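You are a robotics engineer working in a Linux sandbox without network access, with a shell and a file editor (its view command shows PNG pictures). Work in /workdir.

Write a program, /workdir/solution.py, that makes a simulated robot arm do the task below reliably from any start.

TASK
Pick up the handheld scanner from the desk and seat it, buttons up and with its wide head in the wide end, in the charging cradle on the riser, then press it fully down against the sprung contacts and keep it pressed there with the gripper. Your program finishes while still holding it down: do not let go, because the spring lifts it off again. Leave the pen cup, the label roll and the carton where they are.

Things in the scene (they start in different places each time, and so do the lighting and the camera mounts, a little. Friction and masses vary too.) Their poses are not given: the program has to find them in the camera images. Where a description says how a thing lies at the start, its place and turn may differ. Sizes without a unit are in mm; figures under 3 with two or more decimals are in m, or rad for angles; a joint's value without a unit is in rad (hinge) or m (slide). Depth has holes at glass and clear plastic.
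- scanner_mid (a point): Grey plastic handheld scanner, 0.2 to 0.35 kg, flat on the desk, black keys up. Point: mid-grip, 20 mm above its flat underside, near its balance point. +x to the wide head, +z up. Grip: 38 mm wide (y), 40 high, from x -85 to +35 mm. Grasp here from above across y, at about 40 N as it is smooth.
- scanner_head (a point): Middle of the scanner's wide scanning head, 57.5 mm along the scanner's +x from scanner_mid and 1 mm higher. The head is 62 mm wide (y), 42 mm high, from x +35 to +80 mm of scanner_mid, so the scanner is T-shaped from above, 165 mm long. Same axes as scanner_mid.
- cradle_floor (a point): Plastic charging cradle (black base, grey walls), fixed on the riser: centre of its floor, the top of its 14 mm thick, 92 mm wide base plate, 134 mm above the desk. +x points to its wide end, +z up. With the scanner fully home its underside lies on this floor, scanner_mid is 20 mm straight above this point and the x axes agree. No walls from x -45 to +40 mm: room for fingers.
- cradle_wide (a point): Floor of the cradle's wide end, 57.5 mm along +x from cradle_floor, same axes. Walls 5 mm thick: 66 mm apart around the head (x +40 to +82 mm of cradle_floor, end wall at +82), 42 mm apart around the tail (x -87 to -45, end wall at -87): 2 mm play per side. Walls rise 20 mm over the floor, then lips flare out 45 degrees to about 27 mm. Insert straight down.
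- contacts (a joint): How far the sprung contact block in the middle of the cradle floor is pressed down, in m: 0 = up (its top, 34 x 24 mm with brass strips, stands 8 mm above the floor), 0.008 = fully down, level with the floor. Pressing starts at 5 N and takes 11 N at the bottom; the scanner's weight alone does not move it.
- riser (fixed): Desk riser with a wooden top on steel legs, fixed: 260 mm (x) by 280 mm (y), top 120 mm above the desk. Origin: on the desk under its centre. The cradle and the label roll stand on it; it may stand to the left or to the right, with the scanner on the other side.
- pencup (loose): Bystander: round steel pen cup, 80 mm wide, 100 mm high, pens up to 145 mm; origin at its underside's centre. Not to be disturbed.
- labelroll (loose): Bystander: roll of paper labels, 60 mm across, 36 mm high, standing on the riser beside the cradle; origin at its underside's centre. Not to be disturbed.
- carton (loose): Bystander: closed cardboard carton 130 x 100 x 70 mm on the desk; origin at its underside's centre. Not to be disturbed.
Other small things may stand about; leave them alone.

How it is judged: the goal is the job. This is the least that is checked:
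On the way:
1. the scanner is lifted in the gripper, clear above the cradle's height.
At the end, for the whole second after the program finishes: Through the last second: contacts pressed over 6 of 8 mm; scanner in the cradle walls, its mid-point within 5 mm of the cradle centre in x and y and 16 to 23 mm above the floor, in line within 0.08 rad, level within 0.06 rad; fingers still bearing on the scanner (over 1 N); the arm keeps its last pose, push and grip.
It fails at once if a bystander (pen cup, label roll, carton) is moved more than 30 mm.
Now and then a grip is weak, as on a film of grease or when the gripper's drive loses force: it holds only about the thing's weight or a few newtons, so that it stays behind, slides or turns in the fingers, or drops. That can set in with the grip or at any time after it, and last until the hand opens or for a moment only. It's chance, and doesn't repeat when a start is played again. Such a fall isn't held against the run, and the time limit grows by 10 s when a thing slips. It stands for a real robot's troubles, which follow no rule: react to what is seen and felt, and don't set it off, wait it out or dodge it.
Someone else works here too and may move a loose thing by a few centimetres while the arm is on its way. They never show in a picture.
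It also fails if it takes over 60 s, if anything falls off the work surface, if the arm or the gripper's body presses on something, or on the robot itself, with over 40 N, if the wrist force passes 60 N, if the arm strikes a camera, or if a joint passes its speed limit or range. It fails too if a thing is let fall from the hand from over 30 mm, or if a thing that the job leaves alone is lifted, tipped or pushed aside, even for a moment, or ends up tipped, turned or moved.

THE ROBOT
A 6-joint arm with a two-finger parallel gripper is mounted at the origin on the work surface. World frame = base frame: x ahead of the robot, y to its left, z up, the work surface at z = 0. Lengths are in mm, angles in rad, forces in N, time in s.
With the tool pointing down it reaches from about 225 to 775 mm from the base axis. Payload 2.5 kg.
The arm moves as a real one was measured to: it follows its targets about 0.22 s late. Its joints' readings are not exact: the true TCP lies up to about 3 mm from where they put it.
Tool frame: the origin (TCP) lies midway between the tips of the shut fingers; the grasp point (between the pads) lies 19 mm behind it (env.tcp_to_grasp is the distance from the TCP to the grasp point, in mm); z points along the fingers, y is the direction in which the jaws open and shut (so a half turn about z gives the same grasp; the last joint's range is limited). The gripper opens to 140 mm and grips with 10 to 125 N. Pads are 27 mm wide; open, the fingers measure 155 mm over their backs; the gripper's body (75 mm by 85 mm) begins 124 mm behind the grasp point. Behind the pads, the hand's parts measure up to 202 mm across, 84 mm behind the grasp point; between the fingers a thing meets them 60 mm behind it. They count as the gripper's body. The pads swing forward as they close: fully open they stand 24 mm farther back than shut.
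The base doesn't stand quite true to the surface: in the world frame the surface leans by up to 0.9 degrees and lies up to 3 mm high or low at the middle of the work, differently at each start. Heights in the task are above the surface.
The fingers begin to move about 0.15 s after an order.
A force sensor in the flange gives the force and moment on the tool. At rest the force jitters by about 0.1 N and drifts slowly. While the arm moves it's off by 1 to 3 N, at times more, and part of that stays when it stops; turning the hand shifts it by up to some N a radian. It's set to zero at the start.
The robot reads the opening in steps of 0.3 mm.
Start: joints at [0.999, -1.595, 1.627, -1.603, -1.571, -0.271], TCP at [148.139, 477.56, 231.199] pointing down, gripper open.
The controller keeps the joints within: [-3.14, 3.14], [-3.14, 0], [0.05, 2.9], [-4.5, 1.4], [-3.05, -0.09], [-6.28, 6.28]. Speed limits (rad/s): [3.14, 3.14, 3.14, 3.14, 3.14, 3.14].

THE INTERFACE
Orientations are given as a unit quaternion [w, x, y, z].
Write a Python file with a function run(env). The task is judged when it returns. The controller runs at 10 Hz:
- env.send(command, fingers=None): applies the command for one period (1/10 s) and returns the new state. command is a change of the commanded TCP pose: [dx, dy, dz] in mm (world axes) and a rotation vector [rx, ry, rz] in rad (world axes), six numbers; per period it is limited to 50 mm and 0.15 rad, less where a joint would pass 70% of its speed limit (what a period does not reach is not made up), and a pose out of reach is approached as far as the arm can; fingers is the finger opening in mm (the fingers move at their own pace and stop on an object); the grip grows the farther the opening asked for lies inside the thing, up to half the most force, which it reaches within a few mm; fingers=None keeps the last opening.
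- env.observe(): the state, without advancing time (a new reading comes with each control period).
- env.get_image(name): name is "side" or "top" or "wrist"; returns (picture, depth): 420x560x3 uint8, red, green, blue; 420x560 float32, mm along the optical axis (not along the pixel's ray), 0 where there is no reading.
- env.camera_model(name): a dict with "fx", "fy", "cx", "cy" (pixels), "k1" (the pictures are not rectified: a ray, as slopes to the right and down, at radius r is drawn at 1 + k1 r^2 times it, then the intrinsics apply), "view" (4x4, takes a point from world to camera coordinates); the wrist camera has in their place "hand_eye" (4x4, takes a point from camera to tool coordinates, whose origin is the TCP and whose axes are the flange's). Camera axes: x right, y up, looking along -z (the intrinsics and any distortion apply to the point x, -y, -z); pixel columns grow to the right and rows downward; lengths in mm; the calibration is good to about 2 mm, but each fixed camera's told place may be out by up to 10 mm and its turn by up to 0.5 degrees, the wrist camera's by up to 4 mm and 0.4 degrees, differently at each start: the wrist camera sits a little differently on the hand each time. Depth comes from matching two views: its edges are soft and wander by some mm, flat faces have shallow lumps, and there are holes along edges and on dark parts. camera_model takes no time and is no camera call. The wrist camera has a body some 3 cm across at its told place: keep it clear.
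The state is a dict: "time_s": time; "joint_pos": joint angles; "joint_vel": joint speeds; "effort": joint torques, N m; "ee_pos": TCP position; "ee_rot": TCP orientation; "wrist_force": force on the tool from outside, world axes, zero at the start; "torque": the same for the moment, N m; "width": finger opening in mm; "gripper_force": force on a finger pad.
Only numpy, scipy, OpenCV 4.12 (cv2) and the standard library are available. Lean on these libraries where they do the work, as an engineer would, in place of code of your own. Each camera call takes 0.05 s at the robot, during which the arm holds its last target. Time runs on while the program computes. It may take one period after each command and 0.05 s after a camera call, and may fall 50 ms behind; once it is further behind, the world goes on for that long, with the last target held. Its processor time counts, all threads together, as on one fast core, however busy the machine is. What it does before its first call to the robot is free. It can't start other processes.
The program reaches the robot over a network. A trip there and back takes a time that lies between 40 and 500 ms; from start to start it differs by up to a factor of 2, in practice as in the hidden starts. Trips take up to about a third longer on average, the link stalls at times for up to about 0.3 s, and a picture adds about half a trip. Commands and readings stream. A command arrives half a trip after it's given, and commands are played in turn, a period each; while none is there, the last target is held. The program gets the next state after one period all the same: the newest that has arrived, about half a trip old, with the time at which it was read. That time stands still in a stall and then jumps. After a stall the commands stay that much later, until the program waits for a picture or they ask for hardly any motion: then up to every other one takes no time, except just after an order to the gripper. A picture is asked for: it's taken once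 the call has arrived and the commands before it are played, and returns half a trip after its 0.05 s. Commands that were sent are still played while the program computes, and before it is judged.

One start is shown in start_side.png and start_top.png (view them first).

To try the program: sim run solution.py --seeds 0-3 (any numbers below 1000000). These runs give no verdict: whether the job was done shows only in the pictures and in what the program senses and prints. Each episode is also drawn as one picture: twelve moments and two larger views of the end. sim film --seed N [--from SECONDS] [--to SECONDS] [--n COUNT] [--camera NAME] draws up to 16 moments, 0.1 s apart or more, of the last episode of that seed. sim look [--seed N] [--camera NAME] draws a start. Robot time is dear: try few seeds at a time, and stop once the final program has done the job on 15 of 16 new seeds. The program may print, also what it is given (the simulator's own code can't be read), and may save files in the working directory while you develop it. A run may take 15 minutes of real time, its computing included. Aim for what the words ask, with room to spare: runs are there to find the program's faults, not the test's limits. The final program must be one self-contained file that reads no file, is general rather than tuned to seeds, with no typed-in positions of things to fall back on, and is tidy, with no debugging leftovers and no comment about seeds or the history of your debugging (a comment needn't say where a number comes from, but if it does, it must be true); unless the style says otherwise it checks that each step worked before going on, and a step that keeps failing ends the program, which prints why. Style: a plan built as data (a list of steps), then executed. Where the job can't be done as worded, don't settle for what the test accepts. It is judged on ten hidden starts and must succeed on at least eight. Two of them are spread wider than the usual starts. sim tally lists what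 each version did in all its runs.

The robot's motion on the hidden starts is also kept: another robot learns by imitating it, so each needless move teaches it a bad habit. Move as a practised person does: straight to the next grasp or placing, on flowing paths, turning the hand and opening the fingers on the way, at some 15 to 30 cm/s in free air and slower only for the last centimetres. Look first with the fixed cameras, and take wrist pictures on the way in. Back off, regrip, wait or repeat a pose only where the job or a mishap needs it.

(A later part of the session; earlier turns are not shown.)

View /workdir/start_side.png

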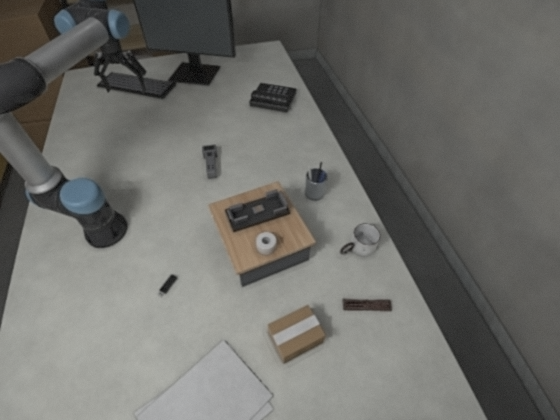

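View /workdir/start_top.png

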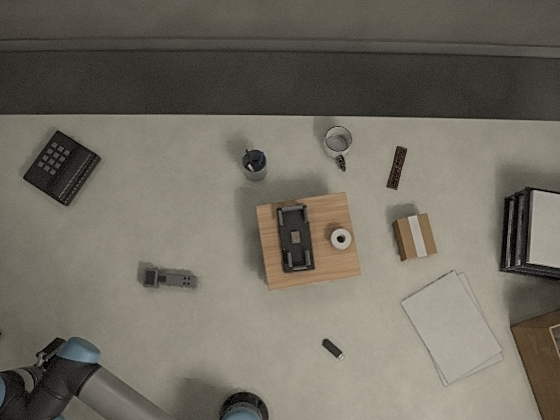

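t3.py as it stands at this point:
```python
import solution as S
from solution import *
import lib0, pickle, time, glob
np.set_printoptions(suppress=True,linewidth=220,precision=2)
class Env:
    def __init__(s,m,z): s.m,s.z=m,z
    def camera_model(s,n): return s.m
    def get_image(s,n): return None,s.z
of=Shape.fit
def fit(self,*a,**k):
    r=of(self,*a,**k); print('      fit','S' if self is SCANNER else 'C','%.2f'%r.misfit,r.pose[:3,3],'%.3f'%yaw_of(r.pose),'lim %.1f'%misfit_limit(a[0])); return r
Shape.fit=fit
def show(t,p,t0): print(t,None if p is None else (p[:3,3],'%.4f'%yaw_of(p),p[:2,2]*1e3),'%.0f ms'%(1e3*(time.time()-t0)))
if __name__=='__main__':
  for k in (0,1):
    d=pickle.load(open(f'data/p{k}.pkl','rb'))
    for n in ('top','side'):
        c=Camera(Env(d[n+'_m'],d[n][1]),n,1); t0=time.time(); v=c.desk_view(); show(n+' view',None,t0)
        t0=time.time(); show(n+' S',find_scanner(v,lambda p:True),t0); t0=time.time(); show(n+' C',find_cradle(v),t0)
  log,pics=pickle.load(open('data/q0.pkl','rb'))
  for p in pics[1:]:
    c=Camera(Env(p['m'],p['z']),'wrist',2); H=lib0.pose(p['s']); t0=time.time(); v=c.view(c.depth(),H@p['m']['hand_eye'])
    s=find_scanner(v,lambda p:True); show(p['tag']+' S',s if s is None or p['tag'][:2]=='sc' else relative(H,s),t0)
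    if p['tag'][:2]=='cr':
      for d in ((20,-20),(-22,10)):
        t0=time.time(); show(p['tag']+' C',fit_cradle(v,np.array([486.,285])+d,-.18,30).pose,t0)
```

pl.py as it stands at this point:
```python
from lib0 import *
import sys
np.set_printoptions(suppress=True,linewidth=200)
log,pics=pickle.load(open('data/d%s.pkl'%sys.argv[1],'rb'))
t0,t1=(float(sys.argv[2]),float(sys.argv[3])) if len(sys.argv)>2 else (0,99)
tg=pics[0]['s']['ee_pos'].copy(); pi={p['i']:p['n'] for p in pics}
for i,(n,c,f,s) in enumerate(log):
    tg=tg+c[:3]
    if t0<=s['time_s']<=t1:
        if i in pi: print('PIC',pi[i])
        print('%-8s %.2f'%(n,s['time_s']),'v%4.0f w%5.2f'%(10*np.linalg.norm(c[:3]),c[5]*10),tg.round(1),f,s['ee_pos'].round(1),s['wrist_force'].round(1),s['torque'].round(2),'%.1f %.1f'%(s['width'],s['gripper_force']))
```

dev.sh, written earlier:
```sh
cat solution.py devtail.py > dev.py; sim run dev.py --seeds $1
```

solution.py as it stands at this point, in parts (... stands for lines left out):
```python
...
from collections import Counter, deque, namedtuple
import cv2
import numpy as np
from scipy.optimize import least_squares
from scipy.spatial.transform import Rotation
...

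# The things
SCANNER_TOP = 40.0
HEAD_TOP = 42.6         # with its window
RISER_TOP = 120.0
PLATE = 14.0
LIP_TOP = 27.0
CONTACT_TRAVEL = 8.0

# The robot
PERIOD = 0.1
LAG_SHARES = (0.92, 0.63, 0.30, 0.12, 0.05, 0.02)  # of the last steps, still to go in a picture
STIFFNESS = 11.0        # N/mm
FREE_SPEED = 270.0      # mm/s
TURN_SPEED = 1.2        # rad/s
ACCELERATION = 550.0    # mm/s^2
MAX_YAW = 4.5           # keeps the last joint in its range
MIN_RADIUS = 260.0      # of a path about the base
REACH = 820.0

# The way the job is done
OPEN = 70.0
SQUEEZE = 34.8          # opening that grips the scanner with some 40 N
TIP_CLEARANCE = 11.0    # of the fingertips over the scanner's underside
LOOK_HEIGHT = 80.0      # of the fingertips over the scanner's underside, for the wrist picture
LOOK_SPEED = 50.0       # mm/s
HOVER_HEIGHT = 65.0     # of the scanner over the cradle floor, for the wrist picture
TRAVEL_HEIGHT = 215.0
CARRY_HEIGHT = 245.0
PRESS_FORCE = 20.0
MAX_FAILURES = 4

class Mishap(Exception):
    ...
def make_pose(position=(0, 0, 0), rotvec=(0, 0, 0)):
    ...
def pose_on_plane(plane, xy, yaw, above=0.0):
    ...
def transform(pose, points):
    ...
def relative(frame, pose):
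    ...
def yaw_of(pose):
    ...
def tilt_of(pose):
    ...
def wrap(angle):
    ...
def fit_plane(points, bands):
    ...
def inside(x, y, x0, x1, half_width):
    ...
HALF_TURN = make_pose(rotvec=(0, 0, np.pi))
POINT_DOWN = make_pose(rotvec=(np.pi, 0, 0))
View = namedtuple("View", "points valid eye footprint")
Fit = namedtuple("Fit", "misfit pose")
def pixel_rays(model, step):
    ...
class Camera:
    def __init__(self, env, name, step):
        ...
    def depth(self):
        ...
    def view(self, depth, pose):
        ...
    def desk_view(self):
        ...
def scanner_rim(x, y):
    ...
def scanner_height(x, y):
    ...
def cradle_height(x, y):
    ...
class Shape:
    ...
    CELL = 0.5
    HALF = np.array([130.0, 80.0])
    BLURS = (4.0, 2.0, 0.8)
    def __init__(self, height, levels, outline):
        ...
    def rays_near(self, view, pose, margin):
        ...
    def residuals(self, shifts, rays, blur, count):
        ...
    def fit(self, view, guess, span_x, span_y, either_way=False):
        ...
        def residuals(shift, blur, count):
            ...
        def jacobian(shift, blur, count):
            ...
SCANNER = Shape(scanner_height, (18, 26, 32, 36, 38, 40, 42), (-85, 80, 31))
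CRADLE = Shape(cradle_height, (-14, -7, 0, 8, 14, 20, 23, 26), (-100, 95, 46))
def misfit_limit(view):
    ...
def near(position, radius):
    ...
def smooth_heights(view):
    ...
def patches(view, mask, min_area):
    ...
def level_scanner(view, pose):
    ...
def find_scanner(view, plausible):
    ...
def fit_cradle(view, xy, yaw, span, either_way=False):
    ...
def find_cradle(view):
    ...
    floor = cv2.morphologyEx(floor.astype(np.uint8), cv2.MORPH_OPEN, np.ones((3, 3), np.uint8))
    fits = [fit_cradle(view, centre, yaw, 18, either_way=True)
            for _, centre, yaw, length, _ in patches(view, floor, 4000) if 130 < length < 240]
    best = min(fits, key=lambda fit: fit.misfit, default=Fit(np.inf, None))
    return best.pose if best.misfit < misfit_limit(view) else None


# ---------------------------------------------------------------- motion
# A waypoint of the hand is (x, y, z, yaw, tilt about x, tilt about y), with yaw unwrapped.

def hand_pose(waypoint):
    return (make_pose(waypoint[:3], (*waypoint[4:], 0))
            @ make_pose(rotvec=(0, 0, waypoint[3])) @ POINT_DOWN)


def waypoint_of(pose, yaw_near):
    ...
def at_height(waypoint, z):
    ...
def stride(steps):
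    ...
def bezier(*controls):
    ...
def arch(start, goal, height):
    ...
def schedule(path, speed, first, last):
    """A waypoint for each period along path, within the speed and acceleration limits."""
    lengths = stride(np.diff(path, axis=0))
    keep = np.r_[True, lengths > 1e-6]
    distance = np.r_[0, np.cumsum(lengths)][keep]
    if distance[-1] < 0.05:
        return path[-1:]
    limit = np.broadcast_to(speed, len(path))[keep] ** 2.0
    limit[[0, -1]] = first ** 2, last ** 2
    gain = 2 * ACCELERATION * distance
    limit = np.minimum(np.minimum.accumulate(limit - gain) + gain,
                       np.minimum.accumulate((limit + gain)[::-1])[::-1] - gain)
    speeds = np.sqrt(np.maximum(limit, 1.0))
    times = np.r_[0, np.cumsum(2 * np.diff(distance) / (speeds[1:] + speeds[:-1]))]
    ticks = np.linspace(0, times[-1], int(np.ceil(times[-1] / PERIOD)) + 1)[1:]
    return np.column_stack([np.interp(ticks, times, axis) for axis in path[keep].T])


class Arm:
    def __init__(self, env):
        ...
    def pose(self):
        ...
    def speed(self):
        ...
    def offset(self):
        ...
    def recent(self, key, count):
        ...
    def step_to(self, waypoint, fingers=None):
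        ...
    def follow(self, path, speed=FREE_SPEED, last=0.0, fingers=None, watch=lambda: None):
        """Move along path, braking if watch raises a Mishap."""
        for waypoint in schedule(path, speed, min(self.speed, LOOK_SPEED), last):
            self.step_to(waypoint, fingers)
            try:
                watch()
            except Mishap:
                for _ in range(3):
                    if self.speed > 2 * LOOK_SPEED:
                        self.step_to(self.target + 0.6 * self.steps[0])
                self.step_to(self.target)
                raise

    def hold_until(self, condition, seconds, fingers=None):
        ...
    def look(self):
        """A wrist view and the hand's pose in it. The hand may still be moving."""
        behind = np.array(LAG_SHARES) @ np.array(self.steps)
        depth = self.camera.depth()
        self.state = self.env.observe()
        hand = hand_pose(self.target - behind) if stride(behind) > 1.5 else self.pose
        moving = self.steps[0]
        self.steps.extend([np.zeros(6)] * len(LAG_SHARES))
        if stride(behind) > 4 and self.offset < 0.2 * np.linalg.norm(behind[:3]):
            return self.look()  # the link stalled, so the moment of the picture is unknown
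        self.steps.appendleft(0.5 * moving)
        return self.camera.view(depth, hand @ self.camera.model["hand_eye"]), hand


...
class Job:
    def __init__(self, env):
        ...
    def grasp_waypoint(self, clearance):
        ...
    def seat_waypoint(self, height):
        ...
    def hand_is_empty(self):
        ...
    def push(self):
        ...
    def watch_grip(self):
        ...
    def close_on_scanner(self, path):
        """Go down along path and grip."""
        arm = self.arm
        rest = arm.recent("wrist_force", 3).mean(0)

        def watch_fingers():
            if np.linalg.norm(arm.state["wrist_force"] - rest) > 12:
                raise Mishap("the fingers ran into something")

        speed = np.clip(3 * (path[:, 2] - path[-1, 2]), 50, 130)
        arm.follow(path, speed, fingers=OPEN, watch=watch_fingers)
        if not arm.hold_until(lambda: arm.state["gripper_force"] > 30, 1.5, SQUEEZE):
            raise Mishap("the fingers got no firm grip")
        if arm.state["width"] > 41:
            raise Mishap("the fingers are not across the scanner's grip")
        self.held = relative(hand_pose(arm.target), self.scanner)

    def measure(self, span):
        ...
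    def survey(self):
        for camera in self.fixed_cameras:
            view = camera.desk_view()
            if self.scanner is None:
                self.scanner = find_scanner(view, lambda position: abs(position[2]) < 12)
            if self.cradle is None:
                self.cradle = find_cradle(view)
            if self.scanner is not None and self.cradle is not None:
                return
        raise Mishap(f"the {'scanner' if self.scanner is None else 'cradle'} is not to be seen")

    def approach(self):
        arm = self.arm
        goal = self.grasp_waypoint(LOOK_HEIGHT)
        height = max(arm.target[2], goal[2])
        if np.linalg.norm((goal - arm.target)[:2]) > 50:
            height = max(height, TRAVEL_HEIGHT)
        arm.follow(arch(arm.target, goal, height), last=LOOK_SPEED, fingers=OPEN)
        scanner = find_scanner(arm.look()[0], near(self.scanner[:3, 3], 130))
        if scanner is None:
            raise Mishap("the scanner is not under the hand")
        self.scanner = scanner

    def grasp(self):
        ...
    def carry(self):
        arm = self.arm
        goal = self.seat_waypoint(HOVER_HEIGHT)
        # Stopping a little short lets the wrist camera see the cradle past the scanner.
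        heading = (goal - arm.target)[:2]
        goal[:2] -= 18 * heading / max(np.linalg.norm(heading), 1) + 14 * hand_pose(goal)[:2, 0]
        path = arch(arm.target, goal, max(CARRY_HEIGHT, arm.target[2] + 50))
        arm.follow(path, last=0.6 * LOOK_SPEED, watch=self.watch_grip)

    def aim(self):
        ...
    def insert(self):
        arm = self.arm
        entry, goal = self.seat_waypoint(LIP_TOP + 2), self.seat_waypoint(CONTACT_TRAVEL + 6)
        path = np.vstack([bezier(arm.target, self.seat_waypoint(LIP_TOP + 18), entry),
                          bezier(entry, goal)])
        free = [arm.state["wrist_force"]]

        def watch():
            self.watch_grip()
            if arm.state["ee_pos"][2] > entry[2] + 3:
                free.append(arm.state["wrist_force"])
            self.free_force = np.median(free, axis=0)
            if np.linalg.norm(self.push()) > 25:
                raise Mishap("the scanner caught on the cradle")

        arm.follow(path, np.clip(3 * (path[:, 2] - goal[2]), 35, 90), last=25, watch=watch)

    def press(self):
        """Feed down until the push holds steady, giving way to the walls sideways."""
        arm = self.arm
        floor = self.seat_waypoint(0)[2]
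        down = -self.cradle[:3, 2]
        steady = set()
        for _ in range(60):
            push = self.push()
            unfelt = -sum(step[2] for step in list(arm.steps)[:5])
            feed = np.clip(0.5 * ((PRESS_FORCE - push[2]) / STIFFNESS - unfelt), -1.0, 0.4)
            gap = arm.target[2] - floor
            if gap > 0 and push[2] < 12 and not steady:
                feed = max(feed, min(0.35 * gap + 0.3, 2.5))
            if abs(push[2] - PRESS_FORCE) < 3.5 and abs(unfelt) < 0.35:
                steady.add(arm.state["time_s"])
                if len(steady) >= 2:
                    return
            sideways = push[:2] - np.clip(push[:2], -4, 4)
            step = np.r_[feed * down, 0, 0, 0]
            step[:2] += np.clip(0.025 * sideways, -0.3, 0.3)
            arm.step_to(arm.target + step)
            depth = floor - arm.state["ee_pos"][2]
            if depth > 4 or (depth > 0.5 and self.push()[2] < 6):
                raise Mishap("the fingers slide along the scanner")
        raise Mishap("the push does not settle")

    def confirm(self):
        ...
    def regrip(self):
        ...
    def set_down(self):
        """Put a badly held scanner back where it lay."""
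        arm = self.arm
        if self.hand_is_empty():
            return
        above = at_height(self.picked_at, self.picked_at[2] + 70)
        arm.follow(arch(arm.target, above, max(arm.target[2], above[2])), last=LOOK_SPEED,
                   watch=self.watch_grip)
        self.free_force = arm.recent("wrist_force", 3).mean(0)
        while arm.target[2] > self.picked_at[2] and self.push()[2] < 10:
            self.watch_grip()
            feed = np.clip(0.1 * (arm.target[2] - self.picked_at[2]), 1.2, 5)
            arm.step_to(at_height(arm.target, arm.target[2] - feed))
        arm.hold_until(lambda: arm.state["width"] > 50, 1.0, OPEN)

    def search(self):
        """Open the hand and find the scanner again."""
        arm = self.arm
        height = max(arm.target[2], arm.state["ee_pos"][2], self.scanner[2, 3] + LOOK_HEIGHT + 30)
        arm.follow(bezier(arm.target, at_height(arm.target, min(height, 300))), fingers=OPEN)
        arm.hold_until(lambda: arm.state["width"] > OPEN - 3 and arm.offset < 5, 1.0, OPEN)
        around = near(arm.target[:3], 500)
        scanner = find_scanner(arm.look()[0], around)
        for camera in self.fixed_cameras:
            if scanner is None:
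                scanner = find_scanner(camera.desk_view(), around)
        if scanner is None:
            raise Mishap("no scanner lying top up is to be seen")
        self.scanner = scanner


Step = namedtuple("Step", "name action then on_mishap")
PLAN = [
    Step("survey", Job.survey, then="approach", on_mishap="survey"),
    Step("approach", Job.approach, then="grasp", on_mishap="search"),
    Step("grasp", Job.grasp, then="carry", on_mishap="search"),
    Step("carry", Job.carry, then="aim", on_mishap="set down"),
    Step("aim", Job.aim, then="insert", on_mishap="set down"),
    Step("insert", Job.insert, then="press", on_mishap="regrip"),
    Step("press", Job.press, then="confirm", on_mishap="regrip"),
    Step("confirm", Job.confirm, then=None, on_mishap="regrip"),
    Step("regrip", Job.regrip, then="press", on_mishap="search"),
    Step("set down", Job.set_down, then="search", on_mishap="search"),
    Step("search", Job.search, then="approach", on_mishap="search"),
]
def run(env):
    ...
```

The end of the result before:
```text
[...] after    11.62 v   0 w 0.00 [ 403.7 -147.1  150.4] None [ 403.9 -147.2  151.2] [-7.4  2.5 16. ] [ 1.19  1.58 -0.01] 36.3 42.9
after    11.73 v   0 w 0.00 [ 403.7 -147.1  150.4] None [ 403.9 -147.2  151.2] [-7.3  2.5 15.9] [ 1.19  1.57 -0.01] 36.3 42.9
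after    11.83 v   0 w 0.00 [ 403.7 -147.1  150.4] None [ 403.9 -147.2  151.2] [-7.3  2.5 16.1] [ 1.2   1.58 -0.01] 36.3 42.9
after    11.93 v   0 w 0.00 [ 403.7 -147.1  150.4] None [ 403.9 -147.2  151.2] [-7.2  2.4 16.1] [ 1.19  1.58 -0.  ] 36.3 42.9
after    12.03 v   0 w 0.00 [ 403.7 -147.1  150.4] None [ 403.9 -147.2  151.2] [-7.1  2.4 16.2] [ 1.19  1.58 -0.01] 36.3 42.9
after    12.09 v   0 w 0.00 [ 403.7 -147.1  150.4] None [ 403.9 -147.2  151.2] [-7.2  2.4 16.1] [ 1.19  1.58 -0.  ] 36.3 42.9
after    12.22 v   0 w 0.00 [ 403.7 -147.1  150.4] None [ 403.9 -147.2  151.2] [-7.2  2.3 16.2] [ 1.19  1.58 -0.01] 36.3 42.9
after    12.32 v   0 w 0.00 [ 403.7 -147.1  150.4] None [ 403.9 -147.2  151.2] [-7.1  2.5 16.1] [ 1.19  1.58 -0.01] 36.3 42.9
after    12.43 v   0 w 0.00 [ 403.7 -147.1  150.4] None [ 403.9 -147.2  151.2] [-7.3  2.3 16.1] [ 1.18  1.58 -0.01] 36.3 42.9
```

```bash
cd /workdir; python3 - <<'E'
s=open('solution.py').read()
def rep(a,b):
    global s
    assert s.count(a)==1,a
    s=s.replace(a,b)
rep('''    limit = np.broadcast_to(speed, len(path))[keep] ** 2.0
    limit[[0, -1]] = first ** 2, last ** 2
''','''    limit = np.minimum(speed, max(last, 35) + 3.5 * (distance[-1] - distance)) ** 2
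    limit[[0, -1]] = first ** 2, last ** 2
''')
rep('''    """A waypoint for each period along path, within the speed and acceleration limits."""''','''    """A waypoint for each period along path, easing in from speed first and out to speed last."""''')
rep('''        speed = np.clip(3 * (path[:, 2] - path[-1, 2]), 50, 130)
        arm.follow(path, speed, fingers=OPEN, watch=watch_fingers)''','''        arm.follow(path, 130, fingers=OPEN, watch=watch_fingers)''')
rep("arm.follow(path, np.clip(3 * (path[:, 2] - goal[2]), 35, 90), last=25, watch=watch)","arm.follow(path, 80, last=25, watch=watch)")
rep("max(last, 35) + 3.5","max(last, 25) + 3.5")
rep('''        if stride(behind) > 4 and self.offset < 0.2 * np.linalg.norm(behind[:3]):''','''        if np.linalg.norm(behind[:3]) - self.offset / 0.6 > 7:''')
rep('''        for camera in self.fixed_cameras:
            view = camera.desk_view()
            if self.scanner is None:
                self.scanner = find_scanner(view, lambda position: abs(position[2]) < 12)
            if self.cradle is None:
                self.cradle = find_cradle(view)
            if self.scanner is not None and self.cradle is not None:
                return
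        raise Mishap(f"the {'scanner' if self.scanner is None else 'cradle'} is not to be seen")
''','''        views = [camera.desk_view() for camera in self.fixed_cameras]
        self.scanner = merge([find_scanner(view, lambda at: abs(at[2]) < 12) for view in views])
        self.cradle = merge([find_cradle(view) for view in views])
        if self.scanner is None or self.cradle is None:
            raise Mishap(f"the {'scanner' if self.scanner is None else 'cradle'} is not to be seen")
''')
rep('''# ---------------------------------------------------------------- motion
''','''def merge(sightings):
    """A level pose averaged from the first sighting and those that agree with it, or None."""
    poses = [pose for pose in sightings if pose is not None]
    if not poses:
        return None
    poses = [pose for pose in poses if near(poses[0][:3, 3], 45)(pose[:3, 3])
             and abs(yaw_of(relative(poses[0], pose))) < 0.2]
    mean = np.mean(poses, axis=0)
    return make_pose(mean[:3, 3], (0, 0, yaw_of(mean)))


# ---------------------------------------------------------------- motion
''')
rep('''        goal[:2] -= 18 * heading / max(np.linalg.norm(heading), 1) + 14 * hand_pose(goal)[:2, 0]
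''','''        goal[:2] -= 18 * heading / max(np.linalg.norm(heading), 1)
        if self.held[0, 0] > 0:  # the wide head is under the camera
            goal[:2] -= 10 * self.cradle[:2, 0]
''')
rep('''            push = self.push()
            unfelt = -sum(step[2] for step in list(arm.steps)[:5])
            feed = np.clip(0.5 * ((PRESS_FORCE - push[2]) / STIFFNESS - unfelt), -1.0, 0.4)
            gap = arm.target[2] - floor
            if gap > 0 and push[2] < 12 and not steady:
                feed = max(feed, min(0.35 * gap + 0.3, 2.5))
            if abs(push[2] - PRESS_FORCE) < 3.5 and abs(unfelt) < 0.35:
                steady.add(arm.state["time_s"])
                if len(steady) >= 2:
                    return
''','''            push = self.push()
            unfelt = -sum(step[2] for step in list(arm.steps)[:5])
            wanted = (PRESS_FORCE - push[2]) / STIFFNESS - unfelt
            if push[2] < SPRING_FORCE + 2:
                feed = max(min(0.45 * (arm.target[2] - floor + 1.2), 2.5), 0.4 * (wanted + 0.4), 0)
            elif push[2] < PRESS_FORCE + 6:
                feed = max(0.5 * wanted, 0)
            else:
                feed = min(0.5 * wanted, 0)
            if -3 < push[2] - PRESS_FORCE < 7 and abs(unfelt) < 0.45:
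                return
''')
rep('''        steady = set()
''','')
rep("STIFFNESS = 11.0 ","STIFFNESS = 14.0 ")
rep("CONTACT_TRAVEL = 8.0\n","CONTACT_TRAVEL = 8.0\nSPRING_FORCE = 11.0     # with the contacts fully down\n")
rep("OPEN = 70.0","OPEN = 66.0")
rep("last=0.6 * LOOK_SPEED","last=LOOK_SPEED")
rep("LOOK_SPEED = 50.0 ","LOOK_SPEED = 35.0 ")
rep("self.speed > 2 * LOOK_SPEED","self.speed > 100")
open('solution.py','w').write(s)
E
bash dev.sh 3-8
```

```text
seed 3: ran (14.56 s, 0.23 s of it while the program computed)
  peaks (forces smoothed over 0.04 s; joint_speed as a share of its limit): {'wrist_N': 16.93, 'joint_speed': 0.32}; upsets: ['scanner was moved 25 mm at 2.3 s']
  printed:
        0.0 survey   S3.0 S2.9 C3.9 C2.6 S (551.5 145.4 0.1 y3.108 t0.000) C (525.0 -83.9 134.0 y0.039 t0.000) H -
        3.6 approach S1.3 S (540.9 173.3 0.2 y3.078 t0.019) C (525.0 -83.9 134.0 y0.039 t0.000) H -
        9.0 aim      S1.0 C0.9 S (528.1 -62.1 206.9 y0.091 t0.001) C (523.1 -79.9 133.2 y0.045 t0.021) H (-1.8 0.4 12.0 y3.131 t0.001)
    Seated, off by [-0.1 -0.4  0. ] mm, 0.004 rad out of line, 0.002 rad out of level; holding it down with 18 N.
       12.1 confirm  S5.4 S1.7 C1.1 S (522.5 -80.1 132.9 y0.046 t0.019) C (522.6 -79.7 132.8 y0.042 t0.021) H (-0.9 0.3 12.0 y3.130 t0.003)
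      log 14376960 after: Fz 15.4 -> 15.4
seed 4: ran (15.74 s, 0.26 s of it while the program computed)
  peaks (forces smoothed over 0.04 s; joint_speed as a share of its limit): {'wrist_N': 16.21, 'joint_speed': 0.4}
  printed:
        0.0 survey   S2.8 S2.1 C4.0 C3.6 S (504.3 -289.9 -0.3 y-0.508 t0.000) C (530.0 358.2 135.2 y-0.267 t0.000) H -
        4.8 approach S1.4 S (510.1 -287.3 1.5 y-0.500 t0.007) C (530.0 358.2 135.2 y-0.267 t0.000) H -
       10.0 aim      S0.8 C1.0 S (530.0 334.8 209.0 y-0.269 t0.003) C (533.8 362.8 133.7 y-0.262 t0.004) H (-0.7 0.3 12.2 y3.142 t0.003)
    Seated, off by [0.1 0.9 0.1] mm, 0.005 rad out of line, 0.002 rad out of level; holding it down with 18 N.
       13.3 confirm  S5.4 S5.5 S1.4 C1.2 S (533.6 363.2 133.3 y-0.261 t0.004) C (533.3 362.3 133.1 y-0.256 t0.005) H (-0.2 0.4 12.1 y3.141 t0.001)
      log 33900512 after: Fz 15.9 -> 15.7
seed 5: ran (14.5 s, 0.27 s of it while the program computed)
  peaks (forces smoothed over 0.04 s; joint_speed as a share of its limit): {'wrist_N': 18.37, 'joint_speed': 0.18}
  printed:
        0.0 survey   S2.8 S2.7 C3.6 C2.5 S (648.9 106.5 -1.1 y0.339 t0.000) C (393.3 -181.6 133.3 y-0.139 t0.000) H -
        4.3 approach S1.2 S (657.4 109.6 0.8 y0.364 t0.014) C (393.3 -181.6 133.3 y-0.139 t0.000) H -
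        8.7 aim      S1.4 C1.3 S (398.1 -163.9 207.6 y-0.131 t0.004) C (402.8 -183.5 132.4 y-0.142 t0.010) H (-1.2 1.4 12.1 y-0.000 t0.004)
    Seated, off by [2.1 0.6 0. ] mm, 0.011 rad out of line, 0.001 rad out of level; holding it down with 19 N.
       12.1 confirm  S1.8 C1.5 S (403.6 -183.9 131.3 y-0.150 t0.010) C (401.5 -184.2 131.3 y-0.139 t0.010) H (-0.7 1.3 12.0 y0.007 t0.003)
      log 24422304 after: Fz 18.1 -> 17.9
seed 6: ran (14.63 s, 0.23 s of it while the program computed)
  peaks (forces smoothed over 0.04 s; joint_speed as a share of its limit): {'wrist_N': 17.27, 'joint_speed': 0.25}
  printed:
        0.0 survey   S2.8 S2.4 C3.8 C2.9 S (492.7 -211.1 -1.2 y0.185 t0.000) C (489.1 200.3 133.9 y-0.162 t0.000) H -
        4.7 approach S1.4 S (493.6 -212.3 6.0 y0.206 t0.009) C (489.1 200.3 133.9 y-0.162 t0.000) H -
        9.2 aim      S1.3 C1.0 S (479.1 177.1 208.3 y-0.154 t0.001) C (488.9 197.7 141.6 y-0.163 t0.011) H (-0.3 1.4 11.7 y-0.004 t0.001)
    Seated, off by [0.6 1.  0.2] mm, 0.002 rad out of line, 0.004 rad out of level; holding it down with 19 N.
       12.2 confirm  S1.7 C1.6 S (489.4 198.0 141.3 y-0.167 t0.014) C (488.6 197.1 141.1 y-0.165 t0.011) H (-0.2 1.2 11.7 y0.001 t0.005)
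      log 13808576 after: Fz 17.2 -> 17.2
seed 7: ran (14.29 s, 0.46 s of it while the program computed)
  peaks (forces smoothed over 0.04 s; joint_speed as a share of its limit): {'wrist_N': 17.25, 'joint_speed': 0.19}
  printed:
        0.0 survey   S3.2 S2.7 C4.0 C2.2 S (574.1 236.6 -1.2 y0.498 t0.000) C (458.7 -260.0 133.3 y-0.218 t0.000) H -
        3.6 approach S1.1 S (578.9 239.0 6.4 y0.492 t0.011) C (458.7 -260.0 133.3 y-0.218 t0.000) H -
        8.5 aim      S1.3 C1.2 S (454.2 -234.3 207.6 y-0.209 t0.004) C (462.7 -261.5 134.0 y-0.204 t0.011) H (-0.4 -0.9 11.7 y-0.002 t0.004)
    Seated, off by [ 0.7 -1.   0.1] mm, 0.002 rad out of line, 0.001 rad out of level; holding it down with 19 N.
       11.8 confirm  S1.8 C1.6 S (463.2 -261.9 133.7 y-0.205 t0.012) C (462.7 -260.8 133.6 y-0.203 t0.011) H (-0.1 -0.7 11.7 y-0.001 t0.007)
      log 23944768 after: Fz 16.7 -> 16.7
seed 8: ran (15.12 s, 0.31 s of it while the program computed)
  peaks (forces smoothed over 0.04 s; joint_speed as a share of its limit): {'wrist_N': 23.92, 'joint_speed': 0.23}; upsets: ['scanner was moved 16 mm at 4.3 s']
  printed:
        0.0 survey   S3.2 S2.6 C3.8 C5.6 S (592.4 -240.7 0.1 y0.468 t0.000) C (451.0 175.0 133.9 y0.115 t0.000) H -
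        5.0 approach S1.1 S (604.5 -219.1 0.2 y0.470 t0.008) C (451.0 175.0 133.9 y0.115 t0.000) H -
        9.6 aim      S1.3 C1.1 S (449.6 152.7 208.7 y0.116 t0.001) C (449.6 182.1 134.8 y0.112 t0.005) H (-0.1 -0.9 11.6 y0.004 t0.001)
    Seated, off by [0.4 0.5 0.2] mm, 0.003 rad out of line, 0.002 rad out of level; holding it down with 23 N.
       12.7 confirm  S1.7 C1.7 S (449.9 182.1 134.9 y0.115 t0.007) C (449.5 181.6 134.7 y0.112 t0.005) H (-0.3 -0.9 11.5 y0.000 t0.003)
      log 14346944 after: Fz 23.0 -> 23.2
seed 3 drawn, picture: /workdir/pics/film_14_3.png
seed 4 drawn, picture: /workdir/pics/film_14_4.png
seed 5 drawn, picture: /workdir/pics/film_14_5.png
seed 6 drawn, picture: /workdir/pics/film_14_6.png
seed 7 drawn, picture: /workdir/pics/film_14_7.png
seed 8 drawn, picture: /workdir/pics/film_14_8.png
6 run
```

```bash
cd /workdir; cat > t4.py <<'E'
from solution import *
import pickle,glob,sys
from t3 import Env
import t3; Shape.fit=t3.of
np.set_printoptions(suppress=True,linewidth=220,precision=1)
for f in sorted(glob.glob('data/d*.pkl')):
    log,pics=pickle.load(open(f,'rb'))
    for p in pics[:2]:
        if p['n']=='wrist': continue
        v=Camera(Env(p['m'],p['z']),p['n'],1).desk_view(); c=find_cradle(v); s=find_scanner(v,lambda a:abs(a[2])<12)
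        o=f+' '+p['n']
        if c is not None:
            a=CRADLE.fit(v,c,6,6); b=CRADLE.fit(v,c@HALF_TURN,12,6); o+=' C %s %.3f  %.2f flip %.2f lim %.1f'%(c[:3,3],yaw_of(c),a.misfit,b.misfit,misfit_limit(v))
        if s is not None:
            a=SCANNER.fit(v,s,6,6); b=SCANNER.fit(v,s@HALF_TURN,12,6); o+=' | S %.2f flip %.2f'%(a.misfit,b.misfit)
            P=v.points[v.valid]; P=P[(P[:,2]>55)&(P[:,2]<170)]; o+=' clear %.0f'%np.sort(np.hypot(*(P[:,:2]-s[:2,3]).T))[5]
        print(o)
E
python3 t4.py; python3 pl.py 14376960 2.1 3.7;  python3 pl.py 14346944 4.1 5.1; python3 pl.py 14346944 9.5 13;
```

```text
data/d13808576.pkl top C [483.  193.5 133.1] -0.151  3.78 flip 5.89 lim 5.4 | S 2.62 flip 5.71 clear 248
data/d13808576.pkl side C [495.1 207.1 134.7] -0.174  2.94 flip 5.36 lim 5.4 | S 1.99 flip 5.30 clear 244
data/d14346944.pkl top C [451.  175.  133.9] 0.115  3.75 flip 6.42 lim 5.4 | S 2.74 flip 5.38 clear 219
data/d14346944.pkl side | S 2.30 flip 5.35 clear 209
data/d14376960.pkl top C [522.3 -89.4 133.4] 0.044  3.85 flip 6.29 lim 5.4 | S 2.57 flip 5.27 clear 126
data/d14376960.pkl side C [527.7 -78.4 134.6] 0.034  2.64 flip 5.33 lim 5.3 | S 2.57 flip 4.13 clear 99
data/d20299680.pkl top C [ 394.8 -131.3  132.9] 0.217  3.91 flip 6.58 lim 5.4 | S 3.44 flip 5.77 clear 298
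data/d23944768.pkl top C [ 461.  -265.   133.1] -0.228  3.97 flip 6.74 lim 5.4 | S 2.87 flip 5.23 clear 238
data/d23944768.pkl side C [ 456.4 -255.   133.4] -0.209  2.23 flip 5.79 lim 5.3 | S 2.25 flip 5.17 clear 242
data/d24422304.pkl top C [ 393.2 -181.9  133.1] -0.146  3.64 flip 6.10 lim 5.4 | S 2.56 flip 6.10 clear 118
data/d24422304.pkl side C [ 393.4 -181.3  133.4] -0.132  2.45 flip 5.55 lim 5.3 | S 2.21 flip 5.00 clear 115
data/d30008512.pkl top C [574.  207.5 134.6] -0.265  4.17 flip 6.39 lim 5.4 | S 2.86 flip 5.21 clear 155
data/d33900512.pkl top C [531.9 361.1 134.2] -0.284  3.99 flip 5.90 lim 5.4 | S 2.62 flip 5.38 clear 195
data/d33900512.pkl side C [528.1 355.2 136.1] -0.251  3.64 flip 5.80 lim 5.4 | S 1.74 flip 5.02 clear 195
approach 2.13 v 270 w-0.67 [430.3 245.2 221. ] 66.0 [361.1 303.9 230. ] [-0.5 -1.3 -0. ] [-0.01  0.01 -0.01] 65.9 0.0
approach 2.24 v 270 w-0.66 [450.7 228.4 215.2] 66.0 [383.3 285.6 228.2] [ 0.3 -0.7  0.1] [-0.01  0.   -0.01] 65.9 0.0
approach 2.33 v 270 w-0.65 [470.7 212.  207.6] 66.0 [402.2 270.1 225.7] [ 0.3 -0.  -0.3] [-0.01  0.01  0.  ] 65.9 0.0
approach 2.44 v 270 w-0.62 [490.  196.1 197.5] 66.0 [424.5 251.8 221.6] [-0.2 -1.7  0.1] [-0.02  0.01  0.  ] 65.9 0.0
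approach 2.54 v 270 w-0.59 [508.2 181.1 184.3] 66.0 [444.8 235.  216.1] [-0.3 -1.4  0.4] [-0.02 -0.01 -0.  ] 65.9 0.0
approach 2.63 v 270 w-0.52 [524.4 167.8 167.4] 66.0 [463.1 219.9 209.5] [ 1.1 -1.1 -0.9] [-0.03 -0.01 -0.02] 65.9 0.0
approach 2.74 v 266 w-0.42 [537.4 157.  146.9] 66.0 [484.1 202.6 199.2] [ 0.6 -0.8  0.1] [-0.04 -0.02 -0.01] 65.9 0.0
approach 2.83 v 224 w-0.25 [545.2 150.6 126.9] 66.0 [500.9 188.8 187.7] [ 0.5 -1.2  0.8] [-0.05 -0.02 -0.01] 65.9 0.0
approach 2.92 v 169 w-0.12 [549.  147.5 110.7] 66.0 [516.  176.2 173.4] [ 0.3 -1.8 -0.6] [-0.07 -0.05 -0.01] 65.9 0.0
approach 3.03 v 121 w-0.05 [550.7 146.1  98.8] 66.0 [530.7 163.9 153.8] [ 0.4 -2.  -0.6] [-0.08 -0.09 -0.  ] 65.9 0.0
approach 3.14 v  84 w-0.02 [551.3 145.6  90.4] 66.0 [540.6 155.3 133.9] [ 0.1 -1.5 -0.5] [-0.09 -0.07 -0.01] 65.9 0.0
approach 3.23 v  60 w-0.01 [551.5 145.4  84.4] 66.0 [545.6 150.8 119. ] [ 0.2 -2.1 -0.7] [-0.06 -0.06 -0.02] 65.9 0.0
approach 3.33 v  43 w-0.00 [551.6 145.4  80.1] 66.0 [548.7 148.  105.8] [ 0.6 -2.2 -0.7] [-0.05 -0.04 -0.01] 65.9 0.0
PIC wrist
grasp    3.68 v  45 w-0.03 [550.3 148.3  76.9] 66.0 [551.3 145.5  82.5] [-0.  -1.9 -0.6] [-0.02  0.01 -0.01] 65.9 0.0
approach 4.11 v 223 w-0.10 [ 588.1 -233.9  126.7] 66.0 [ 538.3 -151.4  206.2] [-2.3  2.6 -0.6] [-0.02 -0.02 -0.05] 65.9 0.0
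approach 4.21 v 168 w-0.05 [ 590.7 -238.   110.6] 66.0 [ 551.2 -172.4  195.5] [-2.5  2.7  0.3] [-0.04 -0.02 -0.06] 65.9 0.0
approach 4.31 v 120 w-0.02 [ 591.8 -239.8   98.8] 66.0 [ 563.1 -191.9  181.8] [-1.   2.4  0.8] [-0.06 -0.03 -0.05] 65.9 0.0
approach 4.41 v  84 w-0.01 [ 592.2 -240.5   90.4] 66.0 [ 573.4 -208.8  164.7] [-1.5  2.6  0.8] [-0.09 -0.05 -0.06] 65.9 0.0
approach 4.51 v  60 w-0.00 [ 592.4 -240.7   84.4] 66.0 [ 581.3 -221.9  145.9] [-1.2  2.   0.5] [-0.1  -0.05 -0.05] 65.9 0.0
approach 4.62 v  43 w-0.00 [ 592.4 -240.8   80.1] 66.0 [ 586.7 -231.1  126.7] [-0.9  2.9  0.3] [-0.08 -0.04 -0.05] 65.9 0.0
PIC wrist
insert   9.78 v  42 w 0.00 [447.9 160.4 207.4] None [447.6 156.7 210.6] [-1.3  4.3 -1.7] [ 0.01 -0.   -0.06] 36.3 42.6
insert   9.89 v  72 w 0.00 [448.4 165.8 202.7] None [447.5 157.  210. ] [-1.5  4.3 -1.7] [-0.03 -0.   -0.06] 36.3 42.6
insert   9.99 v  73 w 0.00 [448.9 170.9 197.6] None [447.7 158.  209.1] [-1.7  4.  -1.9] [-0.05 -0.01 -0.05] 36.3 42.6
insert   10.10 v  73 w 0.00 [449.4 175.5 191.9] None [448.  161.1 206.5] [-2.   4.5 -1.7] [-0.04 -0.01 -0.06] 36.3 42.6
insert   10.18 v  73 w 0.00 [449.7 179.1 185.6] None [448.3 164.5 203.4] [-2.1  4.4 -1.7] [-0.   -0.01 -0.05] 36.3 42.6
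insert   10.29 v  73 w 0.00 [449.9 181.2 178.7] None [448.8 169.4 198.4] [-1.7  4.9 -1.2] [ 0.01 -0.02 -0.05] 36.3 42.6
insert   10.39 v  68 w 0.00 [449.9 181.4 171.9] None [449.1 173.7 192.9] [-1.4  5.3 -2.2] [ 0.03 -0.01 -0.05] 36.3 42.6
insert   10.49 v  51 w 0.00 [449.9 181.4 166.8] None [449.5 177.2 186.9] [-2.   4.8 -2.5] [ 0.05 -0.03 -0.06] 36.3 42.6
insert   10.59 v  37 w 0.00 [449.9 181.4 163.1] None [449.7 179.5 180.5] [-1.5  5.  -1.9] [ 0.06 -0.02 -0.06] 36.3 42.6
insert   10.69 v  27 w 0.00 [449.9 181.3 160.5] None [449.7 180.6 174.2] [-1.9  5.3 -2.2] [ 0.03 -0.02 -0.06] 36.3 42.6
press    10.78 v  25 w 0.00 [449.9 181.3 158. ] None [449.8 181.  169.8] [-1.   4.9 -2.5] [ 0.02 -0.02 -0.06] 36.3 42.6
press    10.89 v  25 w 0.00 [449.9 181.3 155.5] None [449.7 181.2 165.4] [-1.6  4.3 -2.3] [ 0.01 -0.03 -0.05] 36.3 42.6
press    10.99 v  25 w 0.00 [449.8 181.3 153. ] None [449.7 181.3 162.2] [-1.5  5.  -1.7] [ 0.03 -0.02 -0.06] 36.3 42.6
press    11.02 v  25 w 0.00 [449.8 181.3 150.5] None [449.8 181.3 161.5] [-1.4  5.5 -1.8] [ 0.02 -0.02 -0.07] 36.3 42.6
press    11.02 v  23 w 0.00 [449.8 181.3 148.1] None [449.8 181.3 161.5] [-1.4  5.5 -1.8] [ 0.02 -0.02 -0.07] 36.3 42.6
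press    11.29 v  13 w 0.00 [449.8 181.3 146.8] None [449.7 181.3 154.6] [-2.2  5.1  1.5] [ 0.04  0.18 -0.06] 36.3 43.0
press    11.39 v   7 w 0.00 [449.8 181.3 146.1] None [449.8 181.3 153.8] [-3.   4.5  3.1] [-0.07  0.53 -0.06] 36.3 43.1
press    11.50 v   4 w 0.00 [449.8 181.3 145.7] None [449.9 181.3 152.4] [-3.3  4.4  4.1] [-0.09  0.64 -0.05] 36.3 43.1
press    11.59 v   2 w 0.00 [449.8 181.3 145.5] None [449.9 181.3 150.7] [-3.6  4.2  5.7] [-0.1   0.77 -0.06] 36.3 43.3
press    11.69 v   1 w 0.00 [449.8 181.3 145.4] None [449.9 181.3 149.1] [-4.2  4.   6.8] [-0.13  0.92 -0.06] 36.3 43.4
press    11.79 v   1 w 0.00 [449.8 181.3 145.3] None [449.9 181.3 147.8] [-4.5  3.9  8.1] [-0.15  1.05 -0.06] 36.3 43.4
press    11.90 v   0 w 0.00 [449.8 181.3 145.3] None [449.9 181.3 146.8] [-5.   4.   8.6] [-0.18  1.15 -0.06] 36.3 43.5
press    11.99 v   1 w 0.00 [449.8 181.3 145.2] None [450.  181.3 146.5] [-5.9  3.6 13.4] [-0.2   1.49 -0.06] 36.3 44.0
press    12.10 v   1 w 0.00 [449.8 181.3 145. ] None [450.1 181.3 146.5] [-7.2  3.3 17.2] [-0.25  1.87 -0.05] 36.3 44.3
press    12.18 v   0 w 0.00 [449.8 181.3 145. ] None [450.2 181.3 146.5] [-7.4  3.4 18.3] [-0.27  2.02 -0.06] 36.3 44.4
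PIC wrist
confirm  12.68 v   0 w 0.00 [449.8 181.3 145. ] None [450.3 181.4 146.4] [-8.7  3.  23.2] [-0.34  2.49 -0.05] 36.3 44.9
after    12.78 v   0 w 0.00 [449.8 181.3 145. ] None [450.3 181.4 146.4] [-8.5  3.1 23. ] [-0.35  2.49 -0.05] 36.3 44.9
after    12.87 v   0 w 0.00 [449.8 181.3 145. ] None [450.3 181.4 146.5] [-8.5  3.  23.1] [-0.34  2.52 -0.06] 36.3 44.9
after    12.98 v   0 w 0.00 [449.8 181.3 145. ] None [450.3 181.4 146.4] [-8.8  3.2 23.2] [-0.35  2.5  -0.06] 36.3 44.9
```

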